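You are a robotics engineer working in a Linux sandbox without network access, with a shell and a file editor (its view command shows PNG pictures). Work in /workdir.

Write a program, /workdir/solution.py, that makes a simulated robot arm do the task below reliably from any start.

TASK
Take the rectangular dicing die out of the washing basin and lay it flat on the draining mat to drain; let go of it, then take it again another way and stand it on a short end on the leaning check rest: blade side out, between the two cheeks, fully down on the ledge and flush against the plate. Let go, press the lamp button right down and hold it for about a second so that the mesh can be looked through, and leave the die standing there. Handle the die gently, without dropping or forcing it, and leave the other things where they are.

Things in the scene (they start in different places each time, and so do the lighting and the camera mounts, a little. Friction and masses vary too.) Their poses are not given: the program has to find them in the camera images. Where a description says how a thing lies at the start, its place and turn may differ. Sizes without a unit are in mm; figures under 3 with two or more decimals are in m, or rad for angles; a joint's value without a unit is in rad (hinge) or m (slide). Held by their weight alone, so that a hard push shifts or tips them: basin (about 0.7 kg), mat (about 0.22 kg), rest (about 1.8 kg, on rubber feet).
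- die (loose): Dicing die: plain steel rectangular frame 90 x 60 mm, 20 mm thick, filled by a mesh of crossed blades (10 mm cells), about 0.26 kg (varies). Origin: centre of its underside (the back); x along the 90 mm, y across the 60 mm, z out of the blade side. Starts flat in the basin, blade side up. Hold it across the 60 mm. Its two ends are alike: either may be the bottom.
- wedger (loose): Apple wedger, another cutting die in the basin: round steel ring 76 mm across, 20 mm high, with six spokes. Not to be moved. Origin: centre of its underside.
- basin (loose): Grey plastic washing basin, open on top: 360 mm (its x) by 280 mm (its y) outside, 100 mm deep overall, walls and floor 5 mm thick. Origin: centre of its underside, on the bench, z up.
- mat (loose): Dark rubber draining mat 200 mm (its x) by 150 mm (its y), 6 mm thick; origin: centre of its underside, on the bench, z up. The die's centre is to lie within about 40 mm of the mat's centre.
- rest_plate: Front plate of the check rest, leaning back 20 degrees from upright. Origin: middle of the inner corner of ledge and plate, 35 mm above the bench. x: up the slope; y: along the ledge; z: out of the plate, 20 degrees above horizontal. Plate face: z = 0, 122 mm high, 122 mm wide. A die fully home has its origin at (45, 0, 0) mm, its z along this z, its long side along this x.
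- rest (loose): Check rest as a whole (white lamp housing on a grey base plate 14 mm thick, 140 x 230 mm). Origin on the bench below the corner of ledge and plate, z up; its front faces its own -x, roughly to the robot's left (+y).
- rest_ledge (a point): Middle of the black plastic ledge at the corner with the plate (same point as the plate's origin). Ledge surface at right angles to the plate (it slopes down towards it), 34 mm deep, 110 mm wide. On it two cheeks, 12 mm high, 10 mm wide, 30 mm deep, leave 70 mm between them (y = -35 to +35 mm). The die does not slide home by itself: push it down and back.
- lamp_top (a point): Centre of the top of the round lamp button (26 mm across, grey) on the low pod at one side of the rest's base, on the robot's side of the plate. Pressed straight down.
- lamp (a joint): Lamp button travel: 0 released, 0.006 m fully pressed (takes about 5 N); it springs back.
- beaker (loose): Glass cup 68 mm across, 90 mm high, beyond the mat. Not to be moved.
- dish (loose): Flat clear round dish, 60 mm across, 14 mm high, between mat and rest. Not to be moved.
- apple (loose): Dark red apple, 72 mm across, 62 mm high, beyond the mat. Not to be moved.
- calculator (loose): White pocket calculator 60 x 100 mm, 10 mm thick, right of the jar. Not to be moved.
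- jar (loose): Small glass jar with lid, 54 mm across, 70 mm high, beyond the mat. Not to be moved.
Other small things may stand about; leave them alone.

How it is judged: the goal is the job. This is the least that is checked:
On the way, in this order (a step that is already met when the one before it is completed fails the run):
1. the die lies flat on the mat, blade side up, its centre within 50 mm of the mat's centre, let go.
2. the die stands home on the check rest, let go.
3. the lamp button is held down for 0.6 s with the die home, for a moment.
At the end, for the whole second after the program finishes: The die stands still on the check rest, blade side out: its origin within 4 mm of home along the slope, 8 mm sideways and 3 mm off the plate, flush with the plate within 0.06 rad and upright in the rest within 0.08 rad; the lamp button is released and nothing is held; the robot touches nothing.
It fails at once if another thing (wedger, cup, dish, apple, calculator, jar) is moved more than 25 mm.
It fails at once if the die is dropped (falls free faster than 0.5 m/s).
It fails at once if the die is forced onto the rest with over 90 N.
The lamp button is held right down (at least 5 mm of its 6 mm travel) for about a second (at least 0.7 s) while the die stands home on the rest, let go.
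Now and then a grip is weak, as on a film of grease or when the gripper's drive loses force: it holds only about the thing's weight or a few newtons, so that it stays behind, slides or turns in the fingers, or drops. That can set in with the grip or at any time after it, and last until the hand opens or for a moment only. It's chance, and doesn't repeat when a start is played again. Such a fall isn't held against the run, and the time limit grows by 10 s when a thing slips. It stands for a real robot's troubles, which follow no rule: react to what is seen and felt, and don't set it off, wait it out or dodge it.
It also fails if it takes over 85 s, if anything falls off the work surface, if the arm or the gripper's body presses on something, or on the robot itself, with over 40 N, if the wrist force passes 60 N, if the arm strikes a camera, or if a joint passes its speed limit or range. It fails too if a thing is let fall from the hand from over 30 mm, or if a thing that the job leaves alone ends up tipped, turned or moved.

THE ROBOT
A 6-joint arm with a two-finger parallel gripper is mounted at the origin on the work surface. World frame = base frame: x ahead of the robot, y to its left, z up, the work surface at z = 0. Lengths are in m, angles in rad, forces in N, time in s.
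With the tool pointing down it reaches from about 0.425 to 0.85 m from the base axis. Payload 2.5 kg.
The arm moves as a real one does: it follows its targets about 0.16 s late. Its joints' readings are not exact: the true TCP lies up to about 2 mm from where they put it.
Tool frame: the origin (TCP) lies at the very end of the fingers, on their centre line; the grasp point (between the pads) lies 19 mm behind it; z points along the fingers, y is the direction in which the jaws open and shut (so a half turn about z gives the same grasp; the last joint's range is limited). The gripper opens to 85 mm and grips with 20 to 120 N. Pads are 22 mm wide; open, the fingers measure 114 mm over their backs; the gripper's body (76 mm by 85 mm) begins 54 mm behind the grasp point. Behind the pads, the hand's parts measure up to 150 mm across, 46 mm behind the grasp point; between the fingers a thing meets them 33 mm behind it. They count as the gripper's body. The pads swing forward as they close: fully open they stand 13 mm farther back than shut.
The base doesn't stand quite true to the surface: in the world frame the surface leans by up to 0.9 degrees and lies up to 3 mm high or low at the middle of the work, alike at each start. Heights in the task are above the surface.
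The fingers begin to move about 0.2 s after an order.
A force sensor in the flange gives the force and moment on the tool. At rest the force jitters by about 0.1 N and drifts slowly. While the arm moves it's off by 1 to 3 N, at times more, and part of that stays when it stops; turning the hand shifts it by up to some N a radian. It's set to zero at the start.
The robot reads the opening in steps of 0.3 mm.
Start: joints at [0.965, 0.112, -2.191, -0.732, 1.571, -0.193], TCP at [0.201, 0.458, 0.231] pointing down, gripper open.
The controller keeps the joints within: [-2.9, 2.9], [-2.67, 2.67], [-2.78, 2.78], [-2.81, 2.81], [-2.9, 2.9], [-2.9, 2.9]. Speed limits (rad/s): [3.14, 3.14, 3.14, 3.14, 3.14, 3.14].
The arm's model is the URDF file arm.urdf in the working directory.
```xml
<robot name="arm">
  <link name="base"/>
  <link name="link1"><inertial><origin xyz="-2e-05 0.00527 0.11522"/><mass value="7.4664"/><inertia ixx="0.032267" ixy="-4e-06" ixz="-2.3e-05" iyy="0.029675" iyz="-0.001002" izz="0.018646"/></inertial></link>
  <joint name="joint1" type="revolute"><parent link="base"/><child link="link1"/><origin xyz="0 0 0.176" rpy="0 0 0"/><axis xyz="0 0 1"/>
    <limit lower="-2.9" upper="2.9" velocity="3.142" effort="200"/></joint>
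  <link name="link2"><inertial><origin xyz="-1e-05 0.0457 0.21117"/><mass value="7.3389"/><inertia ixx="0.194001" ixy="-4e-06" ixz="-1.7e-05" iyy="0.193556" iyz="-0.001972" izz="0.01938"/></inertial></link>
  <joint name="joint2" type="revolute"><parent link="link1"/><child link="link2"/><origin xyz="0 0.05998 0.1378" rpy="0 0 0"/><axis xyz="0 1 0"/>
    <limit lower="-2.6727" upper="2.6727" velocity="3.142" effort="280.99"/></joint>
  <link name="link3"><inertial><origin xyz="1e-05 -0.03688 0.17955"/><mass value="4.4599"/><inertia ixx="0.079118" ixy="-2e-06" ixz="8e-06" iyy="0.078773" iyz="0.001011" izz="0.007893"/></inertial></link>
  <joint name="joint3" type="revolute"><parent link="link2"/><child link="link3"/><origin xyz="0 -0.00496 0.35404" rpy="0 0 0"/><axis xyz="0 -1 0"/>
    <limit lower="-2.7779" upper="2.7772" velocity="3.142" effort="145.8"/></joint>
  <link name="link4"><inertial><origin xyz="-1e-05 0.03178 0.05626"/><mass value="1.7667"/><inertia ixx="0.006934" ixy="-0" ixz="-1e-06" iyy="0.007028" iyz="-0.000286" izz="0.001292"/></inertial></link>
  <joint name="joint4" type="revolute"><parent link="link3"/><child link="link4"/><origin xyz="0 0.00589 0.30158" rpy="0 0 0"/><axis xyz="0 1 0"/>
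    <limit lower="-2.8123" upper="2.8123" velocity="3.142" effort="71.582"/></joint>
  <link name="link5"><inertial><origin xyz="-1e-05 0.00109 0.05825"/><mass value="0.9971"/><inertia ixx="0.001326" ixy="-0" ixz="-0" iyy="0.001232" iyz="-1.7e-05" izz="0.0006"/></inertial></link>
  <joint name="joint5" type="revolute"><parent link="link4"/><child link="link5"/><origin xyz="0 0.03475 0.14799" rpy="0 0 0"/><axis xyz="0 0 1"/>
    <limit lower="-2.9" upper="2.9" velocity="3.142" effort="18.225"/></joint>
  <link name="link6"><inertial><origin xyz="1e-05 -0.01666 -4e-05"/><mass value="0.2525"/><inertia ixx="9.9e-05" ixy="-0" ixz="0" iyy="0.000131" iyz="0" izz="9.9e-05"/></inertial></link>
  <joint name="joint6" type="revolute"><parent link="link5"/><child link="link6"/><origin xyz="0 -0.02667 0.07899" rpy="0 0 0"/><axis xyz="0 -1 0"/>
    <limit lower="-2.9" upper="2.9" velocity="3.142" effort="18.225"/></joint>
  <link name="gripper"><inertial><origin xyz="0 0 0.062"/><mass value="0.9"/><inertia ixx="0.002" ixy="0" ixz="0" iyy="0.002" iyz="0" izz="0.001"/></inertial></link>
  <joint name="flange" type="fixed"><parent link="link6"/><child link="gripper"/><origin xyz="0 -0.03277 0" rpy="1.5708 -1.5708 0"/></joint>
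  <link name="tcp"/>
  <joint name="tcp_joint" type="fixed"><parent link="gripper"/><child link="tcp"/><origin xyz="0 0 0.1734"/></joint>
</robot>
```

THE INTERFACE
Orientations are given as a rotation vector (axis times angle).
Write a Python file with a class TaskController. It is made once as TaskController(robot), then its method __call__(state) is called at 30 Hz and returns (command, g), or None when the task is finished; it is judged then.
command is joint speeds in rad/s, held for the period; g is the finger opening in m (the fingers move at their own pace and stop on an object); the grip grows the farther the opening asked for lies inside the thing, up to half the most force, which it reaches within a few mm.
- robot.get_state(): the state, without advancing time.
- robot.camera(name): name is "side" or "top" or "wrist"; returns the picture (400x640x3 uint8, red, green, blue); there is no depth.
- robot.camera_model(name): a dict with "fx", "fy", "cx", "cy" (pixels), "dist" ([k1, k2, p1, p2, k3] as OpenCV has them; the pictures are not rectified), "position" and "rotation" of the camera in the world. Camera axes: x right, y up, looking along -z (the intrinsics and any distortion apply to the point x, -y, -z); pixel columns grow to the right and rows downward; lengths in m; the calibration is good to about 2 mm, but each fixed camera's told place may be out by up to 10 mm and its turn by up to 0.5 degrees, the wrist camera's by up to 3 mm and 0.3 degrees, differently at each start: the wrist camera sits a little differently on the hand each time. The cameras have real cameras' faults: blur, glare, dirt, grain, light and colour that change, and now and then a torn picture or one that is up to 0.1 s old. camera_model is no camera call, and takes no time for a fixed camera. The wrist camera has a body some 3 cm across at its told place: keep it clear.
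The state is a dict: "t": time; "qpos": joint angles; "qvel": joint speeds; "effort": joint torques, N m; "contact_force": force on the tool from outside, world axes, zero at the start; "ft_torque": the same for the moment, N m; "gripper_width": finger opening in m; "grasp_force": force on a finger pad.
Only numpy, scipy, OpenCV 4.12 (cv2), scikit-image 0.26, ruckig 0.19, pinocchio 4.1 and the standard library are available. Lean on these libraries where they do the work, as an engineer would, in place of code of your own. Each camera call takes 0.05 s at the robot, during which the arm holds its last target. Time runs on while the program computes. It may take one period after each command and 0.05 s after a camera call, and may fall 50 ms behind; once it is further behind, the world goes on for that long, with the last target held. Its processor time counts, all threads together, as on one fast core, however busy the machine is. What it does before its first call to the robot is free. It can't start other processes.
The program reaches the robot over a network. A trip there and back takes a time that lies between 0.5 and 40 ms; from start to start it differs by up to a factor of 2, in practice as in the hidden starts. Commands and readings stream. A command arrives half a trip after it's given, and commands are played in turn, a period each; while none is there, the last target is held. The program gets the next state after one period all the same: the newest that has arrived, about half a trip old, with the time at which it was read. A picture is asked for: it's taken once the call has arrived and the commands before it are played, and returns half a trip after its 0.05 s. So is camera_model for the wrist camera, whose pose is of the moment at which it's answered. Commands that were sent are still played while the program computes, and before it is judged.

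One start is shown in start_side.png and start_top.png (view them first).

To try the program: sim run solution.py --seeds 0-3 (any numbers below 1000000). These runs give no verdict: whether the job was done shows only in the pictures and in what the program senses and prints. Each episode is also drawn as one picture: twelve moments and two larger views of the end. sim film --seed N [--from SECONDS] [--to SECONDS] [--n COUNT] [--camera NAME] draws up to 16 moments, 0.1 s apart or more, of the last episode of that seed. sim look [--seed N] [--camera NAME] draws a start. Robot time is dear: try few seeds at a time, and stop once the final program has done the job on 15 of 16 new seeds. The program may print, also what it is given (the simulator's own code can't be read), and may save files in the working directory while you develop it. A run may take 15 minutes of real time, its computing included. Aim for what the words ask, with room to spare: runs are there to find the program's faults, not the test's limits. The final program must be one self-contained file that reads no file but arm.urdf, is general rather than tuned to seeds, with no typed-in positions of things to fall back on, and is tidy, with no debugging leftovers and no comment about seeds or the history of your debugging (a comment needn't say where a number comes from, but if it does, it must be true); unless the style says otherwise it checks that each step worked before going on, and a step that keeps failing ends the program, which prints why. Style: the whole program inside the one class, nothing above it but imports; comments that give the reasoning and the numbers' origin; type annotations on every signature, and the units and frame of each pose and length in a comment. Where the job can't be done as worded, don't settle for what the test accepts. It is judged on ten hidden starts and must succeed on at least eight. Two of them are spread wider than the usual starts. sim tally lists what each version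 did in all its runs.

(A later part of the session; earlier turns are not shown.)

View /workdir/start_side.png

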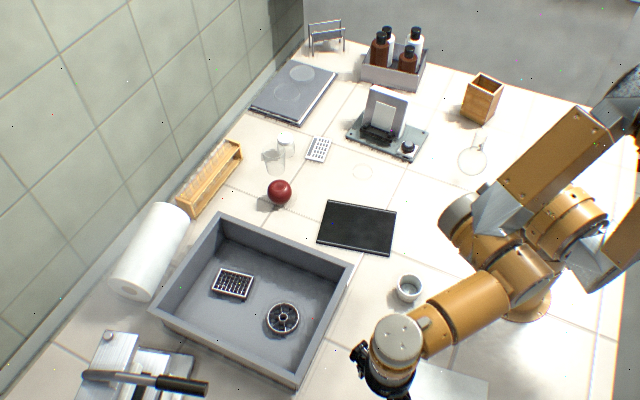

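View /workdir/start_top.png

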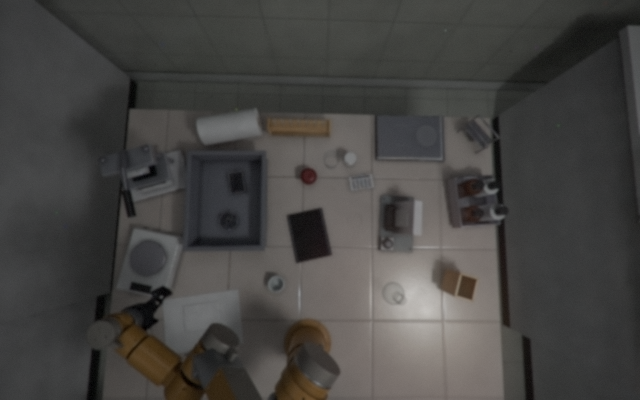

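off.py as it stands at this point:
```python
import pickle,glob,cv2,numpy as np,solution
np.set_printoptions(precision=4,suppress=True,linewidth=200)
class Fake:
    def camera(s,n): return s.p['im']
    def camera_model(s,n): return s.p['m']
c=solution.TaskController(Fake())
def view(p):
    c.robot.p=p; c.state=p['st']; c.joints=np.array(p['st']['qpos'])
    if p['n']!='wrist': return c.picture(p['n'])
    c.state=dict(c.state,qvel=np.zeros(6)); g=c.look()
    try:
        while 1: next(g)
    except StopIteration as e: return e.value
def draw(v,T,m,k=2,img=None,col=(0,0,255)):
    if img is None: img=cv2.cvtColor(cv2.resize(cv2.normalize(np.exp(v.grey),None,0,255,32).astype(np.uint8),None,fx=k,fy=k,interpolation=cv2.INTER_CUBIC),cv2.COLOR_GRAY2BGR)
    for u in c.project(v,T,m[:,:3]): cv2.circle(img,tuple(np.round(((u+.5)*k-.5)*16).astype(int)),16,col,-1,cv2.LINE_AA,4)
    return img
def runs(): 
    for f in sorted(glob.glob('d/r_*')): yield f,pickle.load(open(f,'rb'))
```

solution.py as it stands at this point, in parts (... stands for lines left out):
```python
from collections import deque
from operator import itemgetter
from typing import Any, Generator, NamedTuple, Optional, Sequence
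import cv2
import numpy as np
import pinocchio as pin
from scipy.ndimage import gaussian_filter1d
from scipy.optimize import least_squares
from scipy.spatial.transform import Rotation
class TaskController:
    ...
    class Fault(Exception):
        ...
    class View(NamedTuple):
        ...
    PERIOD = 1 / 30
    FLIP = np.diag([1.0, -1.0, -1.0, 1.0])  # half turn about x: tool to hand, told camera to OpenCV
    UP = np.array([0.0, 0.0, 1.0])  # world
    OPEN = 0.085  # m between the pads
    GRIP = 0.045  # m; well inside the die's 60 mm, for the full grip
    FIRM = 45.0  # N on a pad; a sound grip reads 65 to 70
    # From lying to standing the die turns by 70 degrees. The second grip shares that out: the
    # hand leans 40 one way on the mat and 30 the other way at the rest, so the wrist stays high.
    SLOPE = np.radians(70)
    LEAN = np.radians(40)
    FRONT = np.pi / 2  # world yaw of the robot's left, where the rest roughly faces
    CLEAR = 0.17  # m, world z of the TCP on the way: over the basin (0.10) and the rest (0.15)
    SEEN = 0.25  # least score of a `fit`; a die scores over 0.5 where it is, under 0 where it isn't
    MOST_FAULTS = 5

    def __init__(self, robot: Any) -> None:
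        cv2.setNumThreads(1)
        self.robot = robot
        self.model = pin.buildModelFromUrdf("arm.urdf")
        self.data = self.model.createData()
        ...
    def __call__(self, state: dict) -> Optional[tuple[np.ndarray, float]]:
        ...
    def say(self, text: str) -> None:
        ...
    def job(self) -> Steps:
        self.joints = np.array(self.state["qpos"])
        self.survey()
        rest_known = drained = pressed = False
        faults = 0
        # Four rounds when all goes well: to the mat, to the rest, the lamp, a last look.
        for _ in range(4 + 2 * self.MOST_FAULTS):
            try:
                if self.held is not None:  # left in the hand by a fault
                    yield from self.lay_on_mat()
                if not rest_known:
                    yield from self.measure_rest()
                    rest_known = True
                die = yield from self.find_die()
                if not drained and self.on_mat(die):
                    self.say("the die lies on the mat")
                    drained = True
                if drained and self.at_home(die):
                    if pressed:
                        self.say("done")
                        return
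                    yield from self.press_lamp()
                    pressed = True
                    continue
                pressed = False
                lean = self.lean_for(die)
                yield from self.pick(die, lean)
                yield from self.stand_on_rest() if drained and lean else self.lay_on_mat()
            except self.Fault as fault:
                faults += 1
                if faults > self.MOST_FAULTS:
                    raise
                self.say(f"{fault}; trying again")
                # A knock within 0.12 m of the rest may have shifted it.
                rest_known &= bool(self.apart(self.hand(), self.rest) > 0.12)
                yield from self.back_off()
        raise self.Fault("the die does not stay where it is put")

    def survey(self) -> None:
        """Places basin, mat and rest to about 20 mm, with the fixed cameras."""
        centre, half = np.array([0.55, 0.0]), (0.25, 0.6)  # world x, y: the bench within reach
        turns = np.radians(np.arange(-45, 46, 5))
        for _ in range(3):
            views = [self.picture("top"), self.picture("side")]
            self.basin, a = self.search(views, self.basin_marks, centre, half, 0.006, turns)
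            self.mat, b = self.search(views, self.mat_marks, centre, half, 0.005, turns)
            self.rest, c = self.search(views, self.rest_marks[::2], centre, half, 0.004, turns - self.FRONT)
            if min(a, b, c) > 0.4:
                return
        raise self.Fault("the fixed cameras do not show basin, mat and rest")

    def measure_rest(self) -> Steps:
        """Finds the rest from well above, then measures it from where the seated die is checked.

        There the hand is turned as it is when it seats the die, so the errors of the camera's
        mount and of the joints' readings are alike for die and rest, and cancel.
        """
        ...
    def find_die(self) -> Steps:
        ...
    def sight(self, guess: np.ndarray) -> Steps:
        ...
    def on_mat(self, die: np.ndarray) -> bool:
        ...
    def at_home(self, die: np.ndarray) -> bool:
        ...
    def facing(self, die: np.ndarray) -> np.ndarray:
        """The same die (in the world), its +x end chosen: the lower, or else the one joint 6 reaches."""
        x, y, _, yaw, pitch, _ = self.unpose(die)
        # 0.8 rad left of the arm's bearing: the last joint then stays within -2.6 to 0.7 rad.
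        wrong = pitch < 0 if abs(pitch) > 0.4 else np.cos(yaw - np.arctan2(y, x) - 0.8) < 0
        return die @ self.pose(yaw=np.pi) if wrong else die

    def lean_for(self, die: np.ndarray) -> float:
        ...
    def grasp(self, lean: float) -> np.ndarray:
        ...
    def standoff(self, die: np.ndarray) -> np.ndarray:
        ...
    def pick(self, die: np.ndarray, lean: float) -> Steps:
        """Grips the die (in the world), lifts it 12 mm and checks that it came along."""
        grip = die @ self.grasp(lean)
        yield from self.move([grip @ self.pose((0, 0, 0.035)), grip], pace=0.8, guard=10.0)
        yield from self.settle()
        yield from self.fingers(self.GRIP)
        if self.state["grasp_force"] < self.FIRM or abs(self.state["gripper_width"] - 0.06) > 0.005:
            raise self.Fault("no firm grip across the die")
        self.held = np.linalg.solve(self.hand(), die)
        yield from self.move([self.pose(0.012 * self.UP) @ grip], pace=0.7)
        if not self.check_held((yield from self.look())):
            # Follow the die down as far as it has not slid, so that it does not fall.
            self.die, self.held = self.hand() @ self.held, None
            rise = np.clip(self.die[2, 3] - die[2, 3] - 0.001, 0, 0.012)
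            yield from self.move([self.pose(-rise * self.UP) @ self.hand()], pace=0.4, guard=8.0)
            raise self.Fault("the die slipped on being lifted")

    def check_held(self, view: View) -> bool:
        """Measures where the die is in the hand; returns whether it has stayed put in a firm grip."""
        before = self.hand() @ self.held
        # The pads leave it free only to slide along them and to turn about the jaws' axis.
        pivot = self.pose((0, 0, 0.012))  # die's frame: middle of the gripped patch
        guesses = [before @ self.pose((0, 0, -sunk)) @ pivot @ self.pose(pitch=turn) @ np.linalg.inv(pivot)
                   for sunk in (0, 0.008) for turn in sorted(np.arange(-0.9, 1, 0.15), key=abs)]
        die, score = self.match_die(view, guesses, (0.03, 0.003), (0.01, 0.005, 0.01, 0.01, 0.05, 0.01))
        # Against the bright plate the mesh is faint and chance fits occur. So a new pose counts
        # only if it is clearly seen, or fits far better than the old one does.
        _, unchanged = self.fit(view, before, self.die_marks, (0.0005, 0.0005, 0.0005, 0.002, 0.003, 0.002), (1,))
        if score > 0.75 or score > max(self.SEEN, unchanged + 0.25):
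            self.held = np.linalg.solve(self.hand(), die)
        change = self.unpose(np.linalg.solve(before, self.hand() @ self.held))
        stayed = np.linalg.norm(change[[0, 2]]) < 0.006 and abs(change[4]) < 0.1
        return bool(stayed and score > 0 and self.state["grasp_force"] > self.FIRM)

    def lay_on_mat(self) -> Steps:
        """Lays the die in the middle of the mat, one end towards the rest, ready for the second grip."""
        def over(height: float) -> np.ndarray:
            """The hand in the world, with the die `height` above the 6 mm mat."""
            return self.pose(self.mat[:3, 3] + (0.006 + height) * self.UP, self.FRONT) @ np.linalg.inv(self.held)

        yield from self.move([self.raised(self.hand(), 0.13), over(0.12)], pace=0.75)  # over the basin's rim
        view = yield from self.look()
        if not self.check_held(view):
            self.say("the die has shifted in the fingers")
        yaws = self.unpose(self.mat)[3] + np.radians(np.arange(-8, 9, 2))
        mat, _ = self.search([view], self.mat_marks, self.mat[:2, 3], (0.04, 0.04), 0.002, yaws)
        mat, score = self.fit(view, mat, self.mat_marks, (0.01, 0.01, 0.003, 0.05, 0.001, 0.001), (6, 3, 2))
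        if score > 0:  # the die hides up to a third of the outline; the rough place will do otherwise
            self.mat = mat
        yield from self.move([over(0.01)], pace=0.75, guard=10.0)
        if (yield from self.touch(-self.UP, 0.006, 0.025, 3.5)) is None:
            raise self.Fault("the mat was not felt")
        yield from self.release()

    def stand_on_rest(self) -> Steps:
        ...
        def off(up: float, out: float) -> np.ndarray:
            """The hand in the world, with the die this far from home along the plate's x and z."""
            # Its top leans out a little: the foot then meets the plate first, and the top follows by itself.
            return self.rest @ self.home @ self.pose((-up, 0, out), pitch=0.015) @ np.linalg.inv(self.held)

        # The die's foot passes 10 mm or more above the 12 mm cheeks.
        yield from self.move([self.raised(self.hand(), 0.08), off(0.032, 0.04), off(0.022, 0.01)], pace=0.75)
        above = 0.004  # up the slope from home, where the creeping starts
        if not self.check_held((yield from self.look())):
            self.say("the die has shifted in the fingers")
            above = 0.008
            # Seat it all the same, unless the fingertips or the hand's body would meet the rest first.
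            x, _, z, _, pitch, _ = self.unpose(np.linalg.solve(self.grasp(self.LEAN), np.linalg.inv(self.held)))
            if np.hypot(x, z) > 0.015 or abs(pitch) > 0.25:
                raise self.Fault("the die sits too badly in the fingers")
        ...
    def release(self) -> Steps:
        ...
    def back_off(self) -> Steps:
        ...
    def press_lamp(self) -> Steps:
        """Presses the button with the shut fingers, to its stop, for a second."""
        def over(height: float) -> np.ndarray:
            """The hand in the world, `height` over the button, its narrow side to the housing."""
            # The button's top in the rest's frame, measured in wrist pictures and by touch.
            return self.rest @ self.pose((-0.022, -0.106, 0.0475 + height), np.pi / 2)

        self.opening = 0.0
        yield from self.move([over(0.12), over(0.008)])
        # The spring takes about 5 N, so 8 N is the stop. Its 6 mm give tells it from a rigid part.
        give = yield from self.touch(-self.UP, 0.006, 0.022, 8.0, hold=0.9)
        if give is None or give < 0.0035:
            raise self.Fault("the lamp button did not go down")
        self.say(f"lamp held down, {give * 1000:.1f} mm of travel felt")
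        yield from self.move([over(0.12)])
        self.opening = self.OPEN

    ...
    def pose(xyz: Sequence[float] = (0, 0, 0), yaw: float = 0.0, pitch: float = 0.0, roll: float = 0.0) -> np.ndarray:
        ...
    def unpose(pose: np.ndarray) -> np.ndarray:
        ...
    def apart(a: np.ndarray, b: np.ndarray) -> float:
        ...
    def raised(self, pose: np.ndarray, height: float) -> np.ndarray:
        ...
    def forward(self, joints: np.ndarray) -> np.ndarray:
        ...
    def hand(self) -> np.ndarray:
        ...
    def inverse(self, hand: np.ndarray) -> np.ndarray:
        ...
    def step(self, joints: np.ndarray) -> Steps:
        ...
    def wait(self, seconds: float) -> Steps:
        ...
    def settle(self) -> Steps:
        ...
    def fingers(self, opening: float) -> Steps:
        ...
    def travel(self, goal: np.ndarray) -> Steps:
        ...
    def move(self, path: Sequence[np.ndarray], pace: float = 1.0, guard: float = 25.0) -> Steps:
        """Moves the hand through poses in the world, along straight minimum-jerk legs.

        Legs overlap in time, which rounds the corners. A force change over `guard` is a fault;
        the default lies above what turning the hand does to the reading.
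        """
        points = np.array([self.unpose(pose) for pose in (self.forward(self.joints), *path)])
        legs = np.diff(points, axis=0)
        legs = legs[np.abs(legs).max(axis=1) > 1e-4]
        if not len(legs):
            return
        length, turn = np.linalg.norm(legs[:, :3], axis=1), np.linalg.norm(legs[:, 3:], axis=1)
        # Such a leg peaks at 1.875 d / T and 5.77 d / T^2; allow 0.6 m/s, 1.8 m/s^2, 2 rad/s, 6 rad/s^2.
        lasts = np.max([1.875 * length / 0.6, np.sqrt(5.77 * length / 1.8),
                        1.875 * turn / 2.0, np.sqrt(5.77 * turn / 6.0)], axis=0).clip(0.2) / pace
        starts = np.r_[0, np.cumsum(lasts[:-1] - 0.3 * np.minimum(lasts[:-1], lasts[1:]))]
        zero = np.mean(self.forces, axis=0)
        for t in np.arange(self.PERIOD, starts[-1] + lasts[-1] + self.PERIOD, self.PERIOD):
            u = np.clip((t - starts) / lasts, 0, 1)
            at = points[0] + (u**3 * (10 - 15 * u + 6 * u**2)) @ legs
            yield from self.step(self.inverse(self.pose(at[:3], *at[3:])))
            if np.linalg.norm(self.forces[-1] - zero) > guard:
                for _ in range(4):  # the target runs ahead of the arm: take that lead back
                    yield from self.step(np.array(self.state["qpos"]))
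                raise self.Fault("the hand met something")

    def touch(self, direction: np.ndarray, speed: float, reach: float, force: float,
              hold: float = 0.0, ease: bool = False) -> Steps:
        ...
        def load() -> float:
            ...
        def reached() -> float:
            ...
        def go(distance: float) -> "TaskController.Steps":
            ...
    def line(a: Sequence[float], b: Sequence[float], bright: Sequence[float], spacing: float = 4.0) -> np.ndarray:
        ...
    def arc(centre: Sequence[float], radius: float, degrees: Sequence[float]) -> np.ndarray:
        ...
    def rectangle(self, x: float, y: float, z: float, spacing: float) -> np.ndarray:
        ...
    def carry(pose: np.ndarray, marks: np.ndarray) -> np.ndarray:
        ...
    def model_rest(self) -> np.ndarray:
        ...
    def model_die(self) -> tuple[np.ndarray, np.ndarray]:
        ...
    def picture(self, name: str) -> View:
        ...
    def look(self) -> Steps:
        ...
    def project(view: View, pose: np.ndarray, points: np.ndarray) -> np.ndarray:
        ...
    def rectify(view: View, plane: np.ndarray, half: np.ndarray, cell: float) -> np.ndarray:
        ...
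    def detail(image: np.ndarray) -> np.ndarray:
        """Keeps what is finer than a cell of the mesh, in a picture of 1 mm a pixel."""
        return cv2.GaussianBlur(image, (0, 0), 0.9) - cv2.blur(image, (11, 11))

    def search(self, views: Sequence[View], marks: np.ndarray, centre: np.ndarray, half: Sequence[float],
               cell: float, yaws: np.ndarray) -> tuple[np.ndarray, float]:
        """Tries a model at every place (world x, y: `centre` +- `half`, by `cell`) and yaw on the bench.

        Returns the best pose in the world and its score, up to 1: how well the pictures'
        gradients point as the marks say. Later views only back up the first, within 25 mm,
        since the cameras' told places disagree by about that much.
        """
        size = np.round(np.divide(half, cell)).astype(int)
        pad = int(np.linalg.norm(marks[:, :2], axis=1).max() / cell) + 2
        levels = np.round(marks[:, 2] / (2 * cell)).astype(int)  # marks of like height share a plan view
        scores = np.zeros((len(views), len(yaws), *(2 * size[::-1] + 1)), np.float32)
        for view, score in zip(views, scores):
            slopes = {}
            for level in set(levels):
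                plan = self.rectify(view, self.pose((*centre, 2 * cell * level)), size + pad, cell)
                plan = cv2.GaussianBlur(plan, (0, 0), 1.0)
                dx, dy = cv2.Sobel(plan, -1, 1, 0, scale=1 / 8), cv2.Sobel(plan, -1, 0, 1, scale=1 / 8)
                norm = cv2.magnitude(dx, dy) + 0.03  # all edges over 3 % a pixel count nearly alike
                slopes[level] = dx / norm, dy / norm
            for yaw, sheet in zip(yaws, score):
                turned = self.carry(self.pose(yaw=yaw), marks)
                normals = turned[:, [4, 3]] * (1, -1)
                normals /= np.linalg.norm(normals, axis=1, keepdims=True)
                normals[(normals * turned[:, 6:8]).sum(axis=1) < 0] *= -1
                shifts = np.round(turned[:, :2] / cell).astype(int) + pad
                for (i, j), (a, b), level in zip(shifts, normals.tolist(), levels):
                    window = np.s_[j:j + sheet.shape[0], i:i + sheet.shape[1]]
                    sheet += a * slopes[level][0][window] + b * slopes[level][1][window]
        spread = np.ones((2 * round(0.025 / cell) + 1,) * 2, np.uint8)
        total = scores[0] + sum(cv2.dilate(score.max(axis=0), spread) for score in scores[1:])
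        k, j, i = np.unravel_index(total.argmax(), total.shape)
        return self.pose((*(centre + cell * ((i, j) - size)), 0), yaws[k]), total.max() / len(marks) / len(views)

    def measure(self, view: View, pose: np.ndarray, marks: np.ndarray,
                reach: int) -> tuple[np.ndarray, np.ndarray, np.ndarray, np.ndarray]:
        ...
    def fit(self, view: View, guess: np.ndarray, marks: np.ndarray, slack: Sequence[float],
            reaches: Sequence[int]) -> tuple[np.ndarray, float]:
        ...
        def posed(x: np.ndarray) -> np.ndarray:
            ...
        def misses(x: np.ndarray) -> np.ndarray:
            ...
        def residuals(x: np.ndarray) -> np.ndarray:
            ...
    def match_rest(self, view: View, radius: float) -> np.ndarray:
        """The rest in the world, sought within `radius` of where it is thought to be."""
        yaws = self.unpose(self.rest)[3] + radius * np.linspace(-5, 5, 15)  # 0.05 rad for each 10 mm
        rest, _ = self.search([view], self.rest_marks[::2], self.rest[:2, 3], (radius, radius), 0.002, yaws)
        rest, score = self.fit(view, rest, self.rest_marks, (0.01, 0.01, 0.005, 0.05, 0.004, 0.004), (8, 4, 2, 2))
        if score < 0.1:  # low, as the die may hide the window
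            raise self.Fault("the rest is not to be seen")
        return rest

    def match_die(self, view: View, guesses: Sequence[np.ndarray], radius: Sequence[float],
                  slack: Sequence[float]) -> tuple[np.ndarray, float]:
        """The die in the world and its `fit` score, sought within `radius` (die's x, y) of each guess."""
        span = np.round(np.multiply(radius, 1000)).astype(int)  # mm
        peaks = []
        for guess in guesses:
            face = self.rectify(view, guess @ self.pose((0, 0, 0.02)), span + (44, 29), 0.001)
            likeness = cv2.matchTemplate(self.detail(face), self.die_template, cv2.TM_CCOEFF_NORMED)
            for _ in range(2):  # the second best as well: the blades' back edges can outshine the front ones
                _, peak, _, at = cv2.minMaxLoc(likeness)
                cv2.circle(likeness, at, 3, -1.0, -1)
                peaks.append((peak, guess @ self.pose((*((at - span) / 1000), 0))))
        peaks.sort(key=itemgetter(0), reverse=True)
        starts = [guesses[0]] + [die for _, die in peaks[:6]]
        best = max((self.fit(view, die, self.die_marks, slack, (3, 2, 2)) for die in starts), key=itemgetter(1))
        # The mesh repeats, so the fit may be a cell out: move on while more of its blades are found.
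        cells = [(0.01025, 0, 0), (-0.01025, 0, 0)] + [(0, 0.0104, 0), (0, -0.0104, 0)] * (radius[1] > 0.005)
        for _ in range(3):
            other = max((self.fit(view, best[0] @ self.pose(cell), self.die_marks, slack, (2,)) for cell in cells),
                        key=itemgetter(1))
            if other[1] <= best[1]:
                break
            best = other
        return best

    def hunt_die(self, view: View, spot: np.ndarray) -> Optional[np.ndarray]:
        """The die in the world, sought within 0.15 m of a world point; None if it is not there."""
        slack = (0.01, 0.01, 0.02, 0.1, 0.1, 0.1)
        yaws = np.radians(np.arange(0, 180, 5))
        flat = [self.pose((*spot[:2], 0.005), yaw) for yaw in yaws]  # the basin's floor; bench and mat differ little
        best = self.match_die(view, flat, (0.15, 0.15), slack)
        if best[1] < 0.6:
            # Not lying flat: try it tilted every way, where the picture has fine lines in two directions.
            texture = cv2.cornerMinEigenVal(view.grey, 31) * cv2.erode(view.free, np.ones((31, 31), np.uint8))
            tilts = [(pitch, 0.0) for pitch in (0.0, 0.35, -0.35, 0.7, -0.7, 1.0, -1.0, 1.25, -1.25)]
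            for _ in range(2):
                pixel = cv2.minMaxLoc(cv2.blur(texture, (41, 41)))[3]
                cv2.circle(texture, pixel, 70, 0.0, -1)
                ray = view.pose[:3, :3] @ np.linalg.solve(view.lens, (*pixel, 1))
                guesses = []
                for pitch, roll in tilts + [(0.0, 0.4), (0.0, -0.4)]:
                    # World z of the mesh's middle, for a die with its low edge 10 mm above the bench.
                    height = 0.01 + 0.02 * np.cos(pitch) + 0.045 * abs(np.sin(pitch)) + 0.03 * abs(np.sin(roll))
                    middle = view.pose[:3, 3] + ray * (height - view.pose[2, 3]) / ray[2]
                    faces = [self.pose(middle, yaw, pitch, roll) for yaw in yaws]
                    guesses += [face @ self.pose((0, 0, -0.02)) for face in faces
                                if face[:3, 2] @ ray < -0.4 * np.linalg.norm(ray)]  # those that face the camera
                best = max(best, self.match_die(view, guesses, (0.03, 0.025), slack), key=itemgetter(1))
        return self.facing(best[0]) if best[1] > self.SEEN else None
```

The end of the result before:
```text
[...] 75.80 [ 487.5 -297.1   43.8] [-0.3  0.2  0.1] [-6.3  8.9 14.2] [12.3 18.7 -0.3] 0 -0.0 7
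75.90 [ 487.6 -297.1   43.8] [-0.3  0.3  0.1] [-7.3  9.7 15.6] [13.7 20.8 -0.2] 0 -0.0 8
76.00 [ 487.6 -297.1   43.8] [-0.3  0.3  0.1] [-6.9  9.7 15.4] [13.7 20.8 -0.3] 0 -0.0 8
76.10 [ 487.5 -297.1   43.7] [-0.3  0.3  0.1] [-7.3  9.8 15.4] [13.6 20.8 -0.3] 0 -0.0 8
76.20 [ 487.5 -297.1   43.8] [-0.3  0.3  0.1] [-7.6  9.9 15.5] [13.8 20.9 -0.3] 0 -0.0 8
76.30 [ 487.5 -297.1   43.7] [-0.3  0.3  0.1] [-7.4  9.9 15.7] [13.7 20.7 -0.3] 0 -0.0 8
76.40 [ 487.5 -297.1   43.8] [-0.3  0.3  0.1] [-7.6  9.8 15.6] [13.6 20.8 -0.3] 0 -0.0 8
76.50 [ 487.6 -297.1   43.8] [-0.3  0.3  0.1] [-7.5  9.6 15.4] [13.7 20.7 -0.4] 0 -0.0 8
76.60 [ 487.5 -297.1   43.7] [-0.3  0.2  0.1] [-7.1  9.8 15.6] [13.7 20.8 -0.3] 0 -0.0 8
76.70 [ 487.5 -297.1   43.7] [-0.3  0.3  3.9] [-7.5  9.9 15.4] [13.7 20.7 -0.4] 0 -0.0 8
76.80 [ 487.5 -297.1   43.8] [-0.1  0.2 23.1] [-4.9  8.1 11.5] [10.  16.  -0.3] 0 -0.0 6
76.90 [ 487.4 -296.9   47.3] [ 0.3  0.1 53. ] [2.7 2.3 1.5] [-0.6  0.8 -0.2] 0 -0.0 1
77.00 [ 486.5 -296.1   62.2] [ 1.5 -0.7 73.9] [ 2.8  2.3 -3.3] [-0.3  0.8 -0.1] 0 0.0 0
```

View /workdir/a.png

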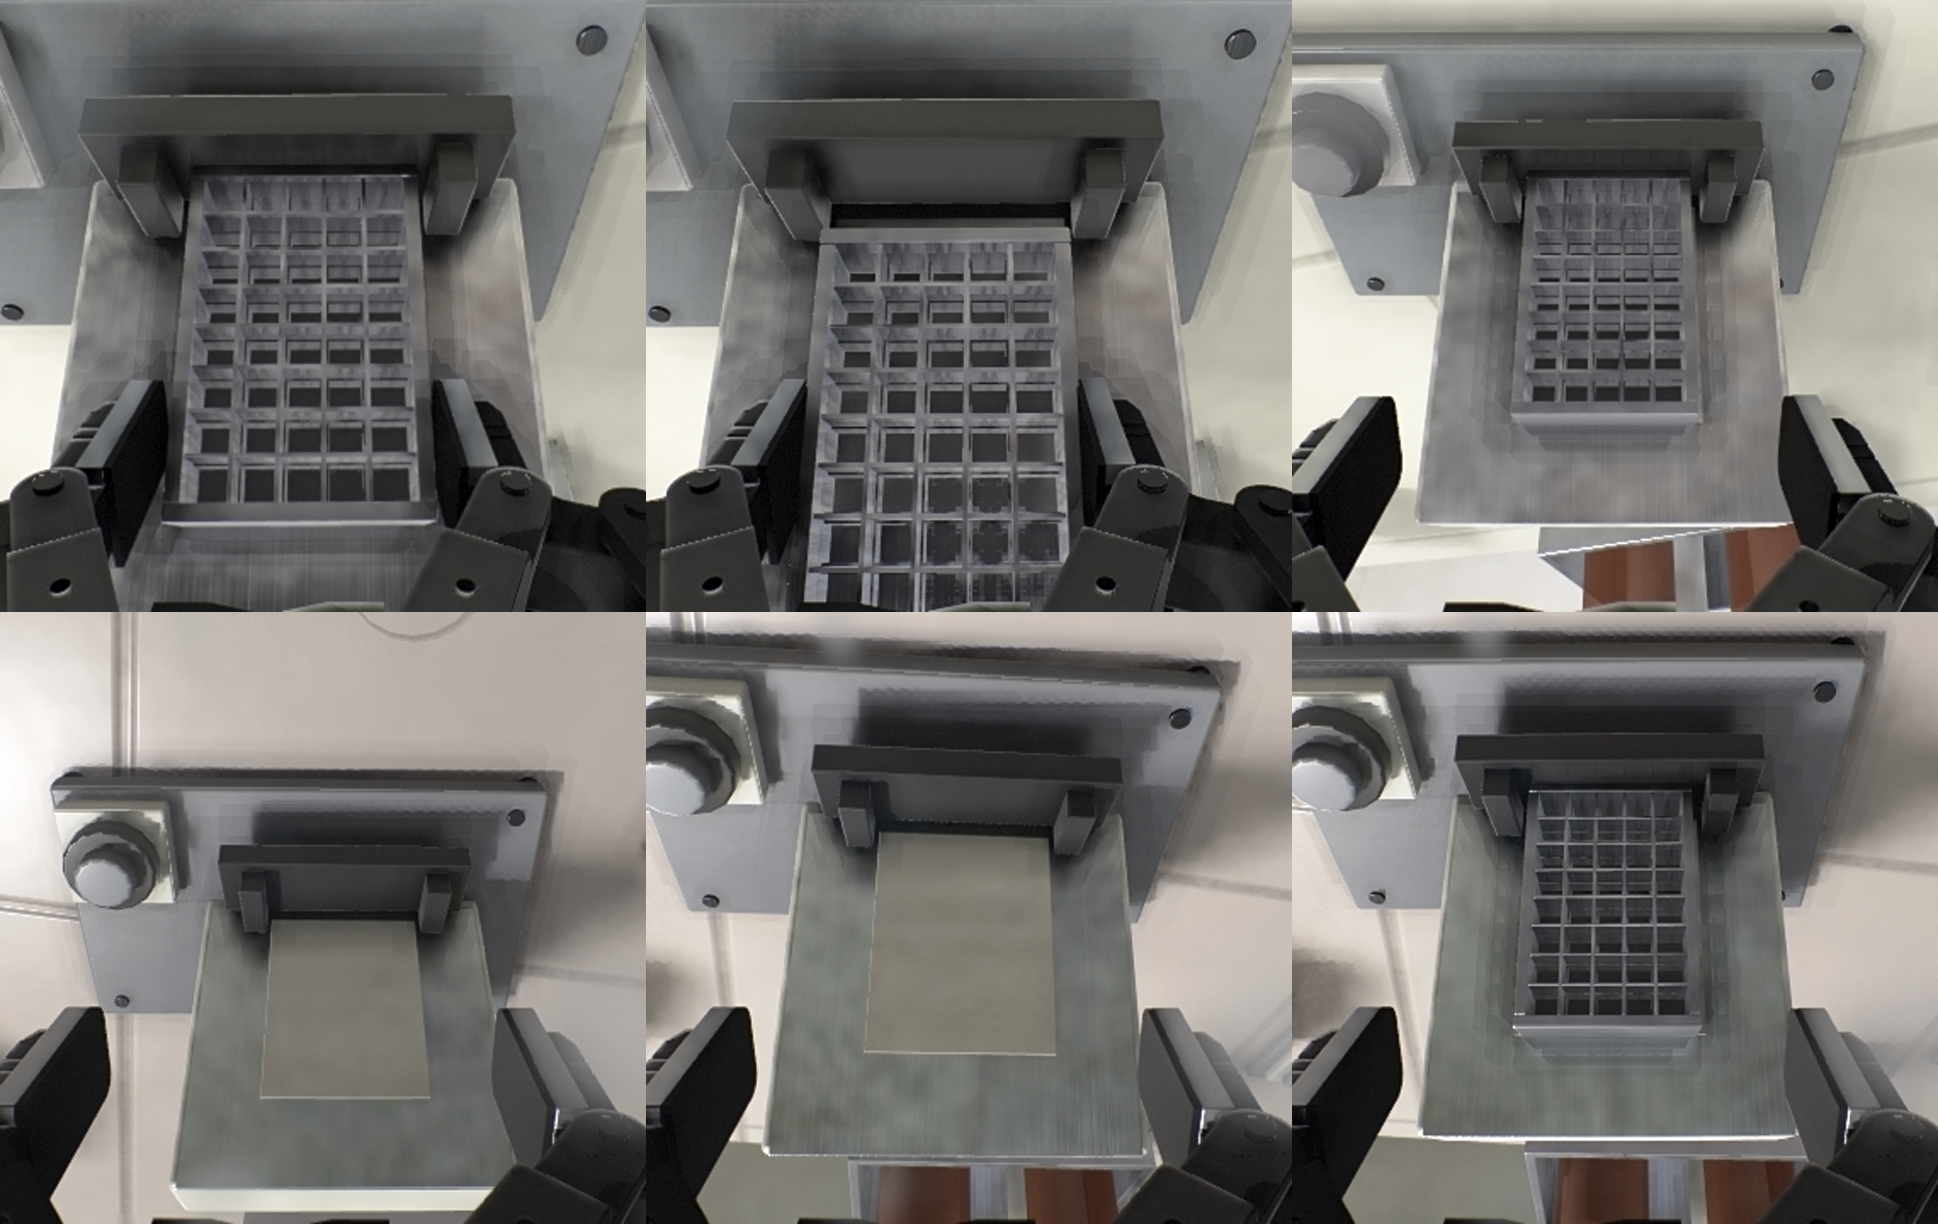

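```bash
cd /workdir; python3 - <<'E'
s=open('solution.py').read()
def rep(a,b,n=1):
    global s
    assert s.count(a)>=1,a
    s=s.replace(a,b)
# search: several peaks
rep("cell: float, yaws: np.ndarray) -> tuple[np.ndarray, float]:","cell: float, yaws: np.ndarray, count: int = 1) -> list[tuple[np.ndarray, float]]:")
rep("Returns the best pose in the world and its score, up to 1: how well the pictures'\n        gradients point as the marks say. Later views only back up the first, within 25 mm,\n        since the cameras' told places disagree by about that much.",
    "Returns the best `count` poses in the world and their scores, up to 1: how well the\n        pictures' gradients point as the marks say. Later views only back up the first, within\n        25 mm, since the cameras' told places disagree by about that much.")
rep("""        k, j, i = np.unravel_index(total.argmax(), total.shape)
        return self.pose((*(centre + cell * ((i, j) - size)), 0), yaws[k]), total.max() / len(marks) / len(views)
""","""        peaks = []
        for _ in range(count):
            k, j, i = np.unravel_index(total.argmax(), total.shape)
            pose = self.pose((*(centre + cell * ((i, j) - size)), 0), yaws[k])
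            peaks.append((pose, total[k, j, i] / len(marks) / len(views)))
            total[tuple(slice(max(n - 1, 0), n + 2) for n in (k, j, i))] = -np.inf
        return peaks
""")
rep("self.basin, a = self","[(self.basin, a)] = self");rep("self.mat, b = self","[(self.mat, b)] = self");rep("self.rest, c = self","[(self.rest, c)] = self");rep("mat, _ = self.search","[(mat, _)] = self.search")
rep("""        yaws = self.unpose(self.rest)[3] + radius * np.linspace(-5, 5, 15)  # 0.05 rad for each 10 mm
        rest, _ = self.search([view], self.rest_marks[::2], self.rest[:2, 3], (radius, radius), 0.002, yaws)
        rest, score = self.fit(view, rest, self.rest_marks, (0.01, 0.01, 0.005, 0.05, 0.004, 0.004), (8, 4, 2, 2))
""","""        yaws = self.unpose(self.rest)[3] + np.arange(-4 * radius, 4 * radius, 0.02)  # 0.04 rad for each 10 mm
        peaks = self.search([view], self.rest_marks, self.rest[:2, 3], (radius, radius), 0.002, yaws, 6)
        # Shadows cast edges much like the rest's own, so several starts compete on the finer fit.
        rest, score = max((self.fit(view, start, self.rest_marks, (0.01, 0.01, 0.005, 0.05, 0.004, 0.004), (4, 3, 2, 2))
                           for start, _ in [(self.rest, 0.0), *peaks]), key=itemgetter(1))
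""")
# die prior
rep('''"""The die in the world and its `fit` score, sought within `radius` (die's x, y) of each guess."""''','''"""The die in the world and its `fit` score, sought within `radius` (die's x, y) of each guess.

        The first guess is where it is expected.
        """''')
rep("""            best = other
        return best
""","""            best = other
        # In some light the mesh is faint and chance fits occur. If it shows where it is expected,
        # another pose must beat that by half of what it lacks to a clear sight.
        expected = self.fit(view, guesses[0], self.die_marks, (0.001, 0.001, 0.001, 0.005, 0.01, 0.005), (2, 1))
        if expected[1] > self.SEEN and best[1] < (expected[1] + self.CLEARLY) / 2:
            return expected
        return best
""")
rep("    SEEN = 0.25  # least score of a `fit`; a die scores over 0.5 where it is, under 0 where it isn't\n","    SEEN, CLEARLY = 0.1, 0.8  # scores of a `fit` of the die; where there is none it scores under 0\n")
old=s[s.index("        # Against the bright plate the mesh is faint and chance"):s.index("    def lay_on_mat")]
rep(old,'''        change = self.unpose(np.linalg.solve(before, die))
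        stayed = np.linalg.norm(change[[0, 2]]) < 0.006 and abs(change[4]) < 0.1
        # Against the bright plate the mesh is faint: a small change seen there is mostly noise.
        if score > (0.75 if stayed else self.SEEN):
            self.held = np.linalg.solve(self.hand(), die)
        return bool(stayed and score > self.SEEN and self.state["grasp_force"] > self.FIRM)

''')
rep("return self.facing(best[0]) if best[1] > self.SEEN else None","return self.facing(best[0]) if best[1] > 0.3 else None  # with so many tries, chance scores higher")
rep("""        yield from self.move([self.pose(0.012 * self.UP) @ grip], pace=0.7)""","""        # The pads swing forward as they shut and press the die down by up to 25 N, which now lets up.
        yield from self.move([self.pose(0.012 * self.UP) @ grip], pace=0.7, guard=45.0)""")
rep("""        yield from self.move([over(0.12)])
        self.opening""","""        yield from self.move([over(0.12)], guard=45.0)
        self.opening""")
rep("self.move([grip @ self.pose((0, 0, 0.035)), grip]","self.move([self.standoff(die), grip @ self.pose((0, 0, 0.035)), grip]")
rep("give < 0.0035","give < 0.0025")
rep("""        # 0.8 rad left of the arm's bearing: the last joint then stays within -2.6 to 0.7 rad.
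        wrong = pitch < 0 if abs(pitch) > 0.4 else np.cos(yaw - np.arctan2(y, x) - 0.8) < 0
""","""        # Aiming 0.6 rad left of the arm's bearing serves the mat too, and keeps that joint within 2.5 rad.
        wrong = pitch < 0 if abs(pitch) > 0.4 else np.cos(yaw - np.arctan2(y, x) - 0.6) < -0.1
""")
rep("""        legs = np.diff(points, axis=0)
""","""        bearing = np.arctan2(points[:, 1], points[:, 0])  # turn the way that joint 6 can go
        points[:, 3] = bearing + (points[:, 3] - bearing + np.pi) % (2 * np.pi) - np.pi
        legs = np.diff(points, axis=0)
""")
rep("""            x, _, z, _, pitch, _ = self.unpose(np.linalg.solve(self.grasp(self.LEAN), np.linalg.inv(self.held)))
            if np.hypot(x, z) > 0.015 or abs(pitch) > 0.25:
""","""            x, _, z, _, pitch, _ = self.unpose(np.linalg.inv(self.held)) - self.unpose(self.grasp(self.LEAN))
            if x > 0.012 or z < -0.004 or abs(pitch) > 0.25:  # the hand's shift in the die's frame
""")
rep("Seat it all the same, unless the fingertips or the hand's body would meet the rest first.","Seat it all the same, unless the hand would meet the cheeks or the plate first.")
open('solution.py','w').write(s)
E
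cat > t9.py <<'E'
from off import *
import time
fit=c.fit; sc=[]
def f2(*a): o=fit(*a); sc.append(o[1]); return o
c.fit=f2
for f,(log,pics,msgs) in list(runs())[5:]:
    for p in pics:
        if p['n']!='wrist': continue
        v=view(p); w=p['where']
        if 'measure_rest' in w:
            c.rest=p['rest']; sc.clear(); t=time.time(); r=c.match_rest(v,.05 if p['st']['qpos'] is not None and abs(c.unpose(c.hand())[4]-.25)<.05 else .012)
            print(f[-9:],p['st']['t'],c.unpose(r),np.round(sc,2),round(time.time()-t,2))
E
python3 t9.py
cat dev.py > exp.py; cat >> exp.py <<'E'
    def press_lamp(s):
        h=s.rest@s.home
        for dl,d in ((.2,.09),(.25,.14),(-.25,.09),(-.5,.09),(0,.05)):
            yield from s.move([h@s.grasp(s.LEAN-dl)@s.pose((0,0,d))])
            v=yield from s.look(); s.say(f'{dl} {d}')
            s.match_die(v,[h@s.pose(yaw=a,pitch=b) for a in (0,-.1,.1) for b in (0,-.2,.2)],(.025,.025),(0.01, 0.01, 0.01, 0.05, 0.04, 0.02))
        s.steps=iter(()); yield s.joints*0
E
sim run exp.py --seeds 10,5
```

```text
56.96.pkl 2.8833 [ 0.4938 -0.298  -0.0002 -1.6289 -0.0071 -0.0044] [0.89 0.89 0.89 0.89 0.89 0.89 0.89] 0.51
56.96.pkl 4.0333 [ 0.4931 -0.2985 -0.0005 -1.629  -0.0102 -0.0054] [0.73 0.73 0.72 0.72 0.73 0.72 0.73] 0.44
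58.31.pkl 3.0833 [ 0.5483 -0.3404 -0.0005 -1.5325 -0.0041 -0.0053] [-0.02  0.53  0.53  0.53  0.53  0.54  0.49] 0.51
58.31.pkl 4.225 [ 0.5472 -0.3399  0.0004 -1.5321  0.0008 -0.0079] [0.42 0.42 0.18 0.42 0.41 0.42 0.15] 0.25
61.07.pkl 3.025 [ 0.4271 -0.3215  0.004  -1.5827 -0.005  -0.0055] [0.87 0.87 0.87 0.87 0.87 0.87 0.87] 0.26
61.07.pkl 4.2083 [ 0.4262 -0.3205  0.0047 -1.5841 -0.0015 -0.0087] [0.86 0.86 0.87 0.12 0.85 0.87 0.14] 0.21
63.40.pkl 3.1583 [ 0.4784 -0.3702  0.0033 -1.8315 -0.0168 -0.0109] [0.85 0.85 0.85 0.85 0.85 0.85 0.85] 0.26
63.40.pkl 4.35 [ 0.4778 -0.3693  0.0035 -1.8296 -0.0137 -0.0106] [0.9  0.91 0.91 0.91 0.91 0.89 0.91] 0.22
99.84.pkl 3.0917 [ 0.4853 -0.3419  0.0031 -1.418  -0.0062 -0.0026] [0.54 0.54 0.11 0.52 0.02 0.18 0.1 ] 0.24
99.84.pkl 4.3083 [ 0.4848 -0.3411  0.0041 -1.4167 -0.0002 -0.0037] [ 0.03 -0.14  0.52 -0.15  0.09  0.59 -0.14] 0.22
99.84.pkl 6.1167 [ 0.4858 -0.3416  0.0033 -1.4142 -0.0015 -0.0004] [0.06 0.6  0.18 0.05 0.6  0.6  0.14] 0.25
99.84.pkl 7.3 [ 0.4847 -0.3412  0.0038 -1.4174  0.0005 -0.0035] [0.64 0.64 0.64 0.64 0.64 0.69 0.16] 0.26
49.18.pkl 3.3667 [ 0.468  -0.4107  0.0028 -1.7915 -0.0042 -0.0016] [0.29 0.82 0.82 0.82 0.82 0.82 0.82] 0.39
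49.18.pkl 4.5167 [ 0.4672 -0.4096  0.0034 -1.7923 -0.001  -0.005 ] [0.87 0.86 0.86 0.86 0.86 0.86 0.86] 0.37
49.18.pkl 26.9917 [ 0.468  -0.4103  0.0027 -1.7926 -0.0062 -0.0025] [0.9 0.9 0.9 0.9 0.9 0.9 0.9] 0.48
49.18.pkl 28.175 [ 0.4672 -0.4097  0.0034 -1.7919 -0.0042 -0.0044] [0.84 0.84 0.84 0.84 0.81 0.84 0.82] 0.4
16.09.pkl 2.9417 [ 0.5847 -0.3454  0.0004 -1.8239 -0.0066 -0.0045] [0.19 0.87 0.87 0.87 0.87 0.87 0.87] 0.5
16.09.pkl 4.0917 [ 0.5837 -0.3449  0.0013 -1.826  -0.0033 -0.0086] [0.87 0.87 0.87 0.87 0.87 0.87 0.87] 0.39
16.09.pkl 35.6333 [ 0.5848 -0.345   0.0004 -1.8239 -0.009  -0.0051] [0.87 0.87 0.87 0.87 0.87 0.87 0.87] 0.31
16.09.pkl 36.8167 [ 0.5837 -0.345   0.0014 -1.8268 -0.0029 -0.0085] [0.81 0.82 0.82 0.82 0.82 0.82 0.82] 0.2
seed 10: ran (49.59 s, 2.73 s of it while the program computed)
  peaks (forces smoothed over 0.04 s; joint_speed as a share of its limit): {'wrist_N': 16.67, 'joint_speed': 0.68}
  printed:
    [ 3.4 s]    rest [ 0.5847 -0.3454  0.0003 -1.8238 -0.0061 -0.0043] 0.18
    [ 4.8 s]    rest [ 0.5836 -0.3449  0.0013 -1.8263 -0.0029 -0.0089] 0.86
    [ 7.3 s]    die [ 0.6342  0.262   0.0007  0.3788  0.0053 -0.0167] 1.00 n=36
    [ 9.3 s]    die [ 0.6335  0.2634  0.      0.381  -0.0002 -0.0105] 1.00 n=9
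    [12.2 s]    die [ 0.6324  0.2641  0.0108  0.3837  0.0076 -0.0112] 0.79 n=26
    [14.9 s]    die [ 0.4657 -0.0599  0.1217  1.5666  0.0322  0.0004] 0.97 n=26
    [17.9 s]    touch 0.00021727681409541844 [-0.     -0.0002  0.0086  1.6513  0.0008 -0.0009]
    [20.7 s]    die [ 0.4624 -0.0669  0.0014  1.574   0.0078  0.0066] 1.00 n=9
    [20.7 s] the die lies on the mat
    [23.6 s]    die [ 0.4611 -0.0665  0.0138  1.5797  0.0295  0.0074] 0.84 n=26
    [26.7 s]    die [ 0.5818 -0.357   0.1032  1.3273  1.205   0.0116] 0.17 n=26
    [29.8 s]    touch 4.76119837119573e-05 [-0.0004 -0.0003  0.0048 -0.0011  0.016   0.0004]
    [31.6 s]    touch 9.362159314880427e-05 [-0.0012 -0.0002  0.002  -0.0004  0.0147 -0.0005]
    [33.7 s]    rest [ 0.5837 -0.3444  0.0021 -1.8249 -0.0004 -0.0052] 0.78
    [33.7 s]    die [ 0.5786 -0.3654  0.0848  1.3975  1.3753  0.0939] 0.70 n=9
    [33.7 s] die from home: 7.9 mm up, 0.4 aside, -3.5 out, turned 0.007, tilted 0.151
    [37.1 s]    die [ 0.5735 -0.3794  0.0811  1.3505  1.1834  0.0515] 0.28 n=26
    [37.1 s] the die slipped on being lifted; trying again
    [39.8 s]    rest [ 0.5848 -0.3451  0.0011 -1.8245 -0.0059 -0.0051] 0.63
    [41.0 s]    rest [ 0.5836 -0.3449  0.0018 -1.8254 -0.0013 -0.0056] 0.59
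    [41.8 s]    rest [ 0.5836 -0.345   0.0021 -1.8262  0.0008 -0.0056] 0.60
    [41.8 s]    die [ 0.5757 -0.3596  0.0775  1.3388  1.2027  0.0303] 0.33 n=9
    [41.8 s] die from home: -1.3 mm up, 4.4 aside, -1.4 out, turned 0.003, tilted -0.020
    [43.1 s] 0.2 0.09
    [43.1 s]    die [ 0.576  -0.3595  0.0774  1.3308  1.1412  0.0159] 0.51 n=9
    [44.1 s] 0.25 0.14
    [44.1 s]    die [ 0.5756 -0.3612  0.0791  1.3333  1.2186  0.0263] 0.71 n=9
    [45.6 s] -0.25 0.09
    [45.6 s]    die [ 0.5758 -0.3598  0.0757  1.3311  1.219   0.0167] 0.97 n=9
    [46.8 s] -0.5 0.09
    [46.8 s]    die [ 0.5761 -0.3588  0.0752  1.3256  1.2288  0.0101] 1.00 n=9
    [48.1 s] 0 0.05
    [48.1 s]    die [ 0.5753 -0.3618  0.0739  1.3294  1.1543  0.0098] 0.33 n=9
    d/r_1799219685.68.pkl
seed 5: ran (46.16 s, 1.72 s of it while the program computed)
  peaks (forces smoothed over 0.04 s; joint_speed as a share of its limit): {'wrist_N': 9.86, 'joint_speed': 0.56}
  printed:
    [ 3.1 s]    rest [ 0.4938 -0.298  -0.0002 -1.6288 -0.0073 -0.0042] 0.88
    [ 4.5 s]    rest [ 0.4931 -0.2985 -0.0005 -1.629  -0.0105 -0.0052] 0.72
    [ 6.9 s]    die [ 0.4524  0.2761  0.0006  2.3015  0.006  -0.0006] 0.98 n=36
    [ 8.4 s]    die [0.4502 0.2769 0.0006 2.3045 0.0083 0.0064] 0.96 n=9
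    [11.3 s]    die [0.4504 0.2782 0.0124 2.3037 0.0017 0.007 ] 0.85 n=26
    [14.0 s]    die [ 0.5799 -0.0798  0.1259  1.5686  0.003   0.004 ] 0.87 n=26
    [17.2 s]    touch 0.0002690460089792013 [ 0.0005 -0.0006  0.0076  1.5936 -0.0027 -0.002 ]
    [20.0 s]    die [ 0.5807 -0.0896  0.0034  1.5722  0.0086 -0.0003] 1.00 n=9
    [20.0 s] the die lies on the mat
    [22.8 s]    die [ 0.5825 -0.0895  0.0046  1.5703  0.027   0.0012] 0.87 n=26
    [23.4 s] the die slipped on being lifted; trying again
    [25.5 s]    die [ 0.5823 -0.0893  0.0034  1.5686  0.009   0.0022] 1.00 n=9
    [28.4 s]    die [ 0.5835 -0.0884  0.0157  1.5675  0.0284  0.0009] 0.87 n=26
    [31.3 s]    die [ 0.4932 -0.311   0.1017  1.4915  1.233  -0.0373] 0.35 n=26
    [34.3 s]    touch 1.3966961776935675e-05 [-0.0007 -0.0001  0.005  -0.0004  0.0146  0.0003]
    [36.4 s]    touch 5.959336452786594e-05 [-0.0017 -0.0001  0.0011 -0.0002  0.0145 -0.0003]
    [38.4 s]    rest [ 0.4934 -0.2982  0.0004 -1.6266 -0.0099 -0.0022] 0.65
    [38.4 s]    die [ 0.4927 -0.3141  0.0767  1.5234  1.2236  0.0155] 0.37 n=9
    [38.4 s] die from home: 0.1 mm up, -0.2 aside, -1.0 out, turned -0.001, tilted -0.009
    [39.7 s] 0.2 0.09
    [39.7 s]    die [ 0.4927 -0.3135  0.0779  1.5139  1.2313  0.0035] 0.46 n=9
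    [40.8 s] 0.25 0.14
    [40.8 s]    die [ 0.4927 -0.3152  0.0777  1.5122  1.2305  0.002 ] 0.54 n=9
    [42.2 s] -0.25 0.09
    [42.2 s]    die [ 0.4927 -0.3133  0.0763  1.5196  1.2235  0.0074] 0.82 n=9
    [43.4 s] -0.5 0.09
    [43.4 s]    die [ 0.4927 -0.3127  0.0752  1.5207  1.2276  0.0094] 0.94 n=9
    [44.8 s] 0 0.05
    [44.8 s]    die [ 0.4923 -0.3145  0.0754  1.5268  1.2098  0.0183] 0.42 n=9
    d/r_1799219676.95.pkl
seed 5 drawn, picture: /workdir/pics/film_29_5.png
seed 10 drawn, picture: /workdir/pics/film_29_10.png
2 run
```

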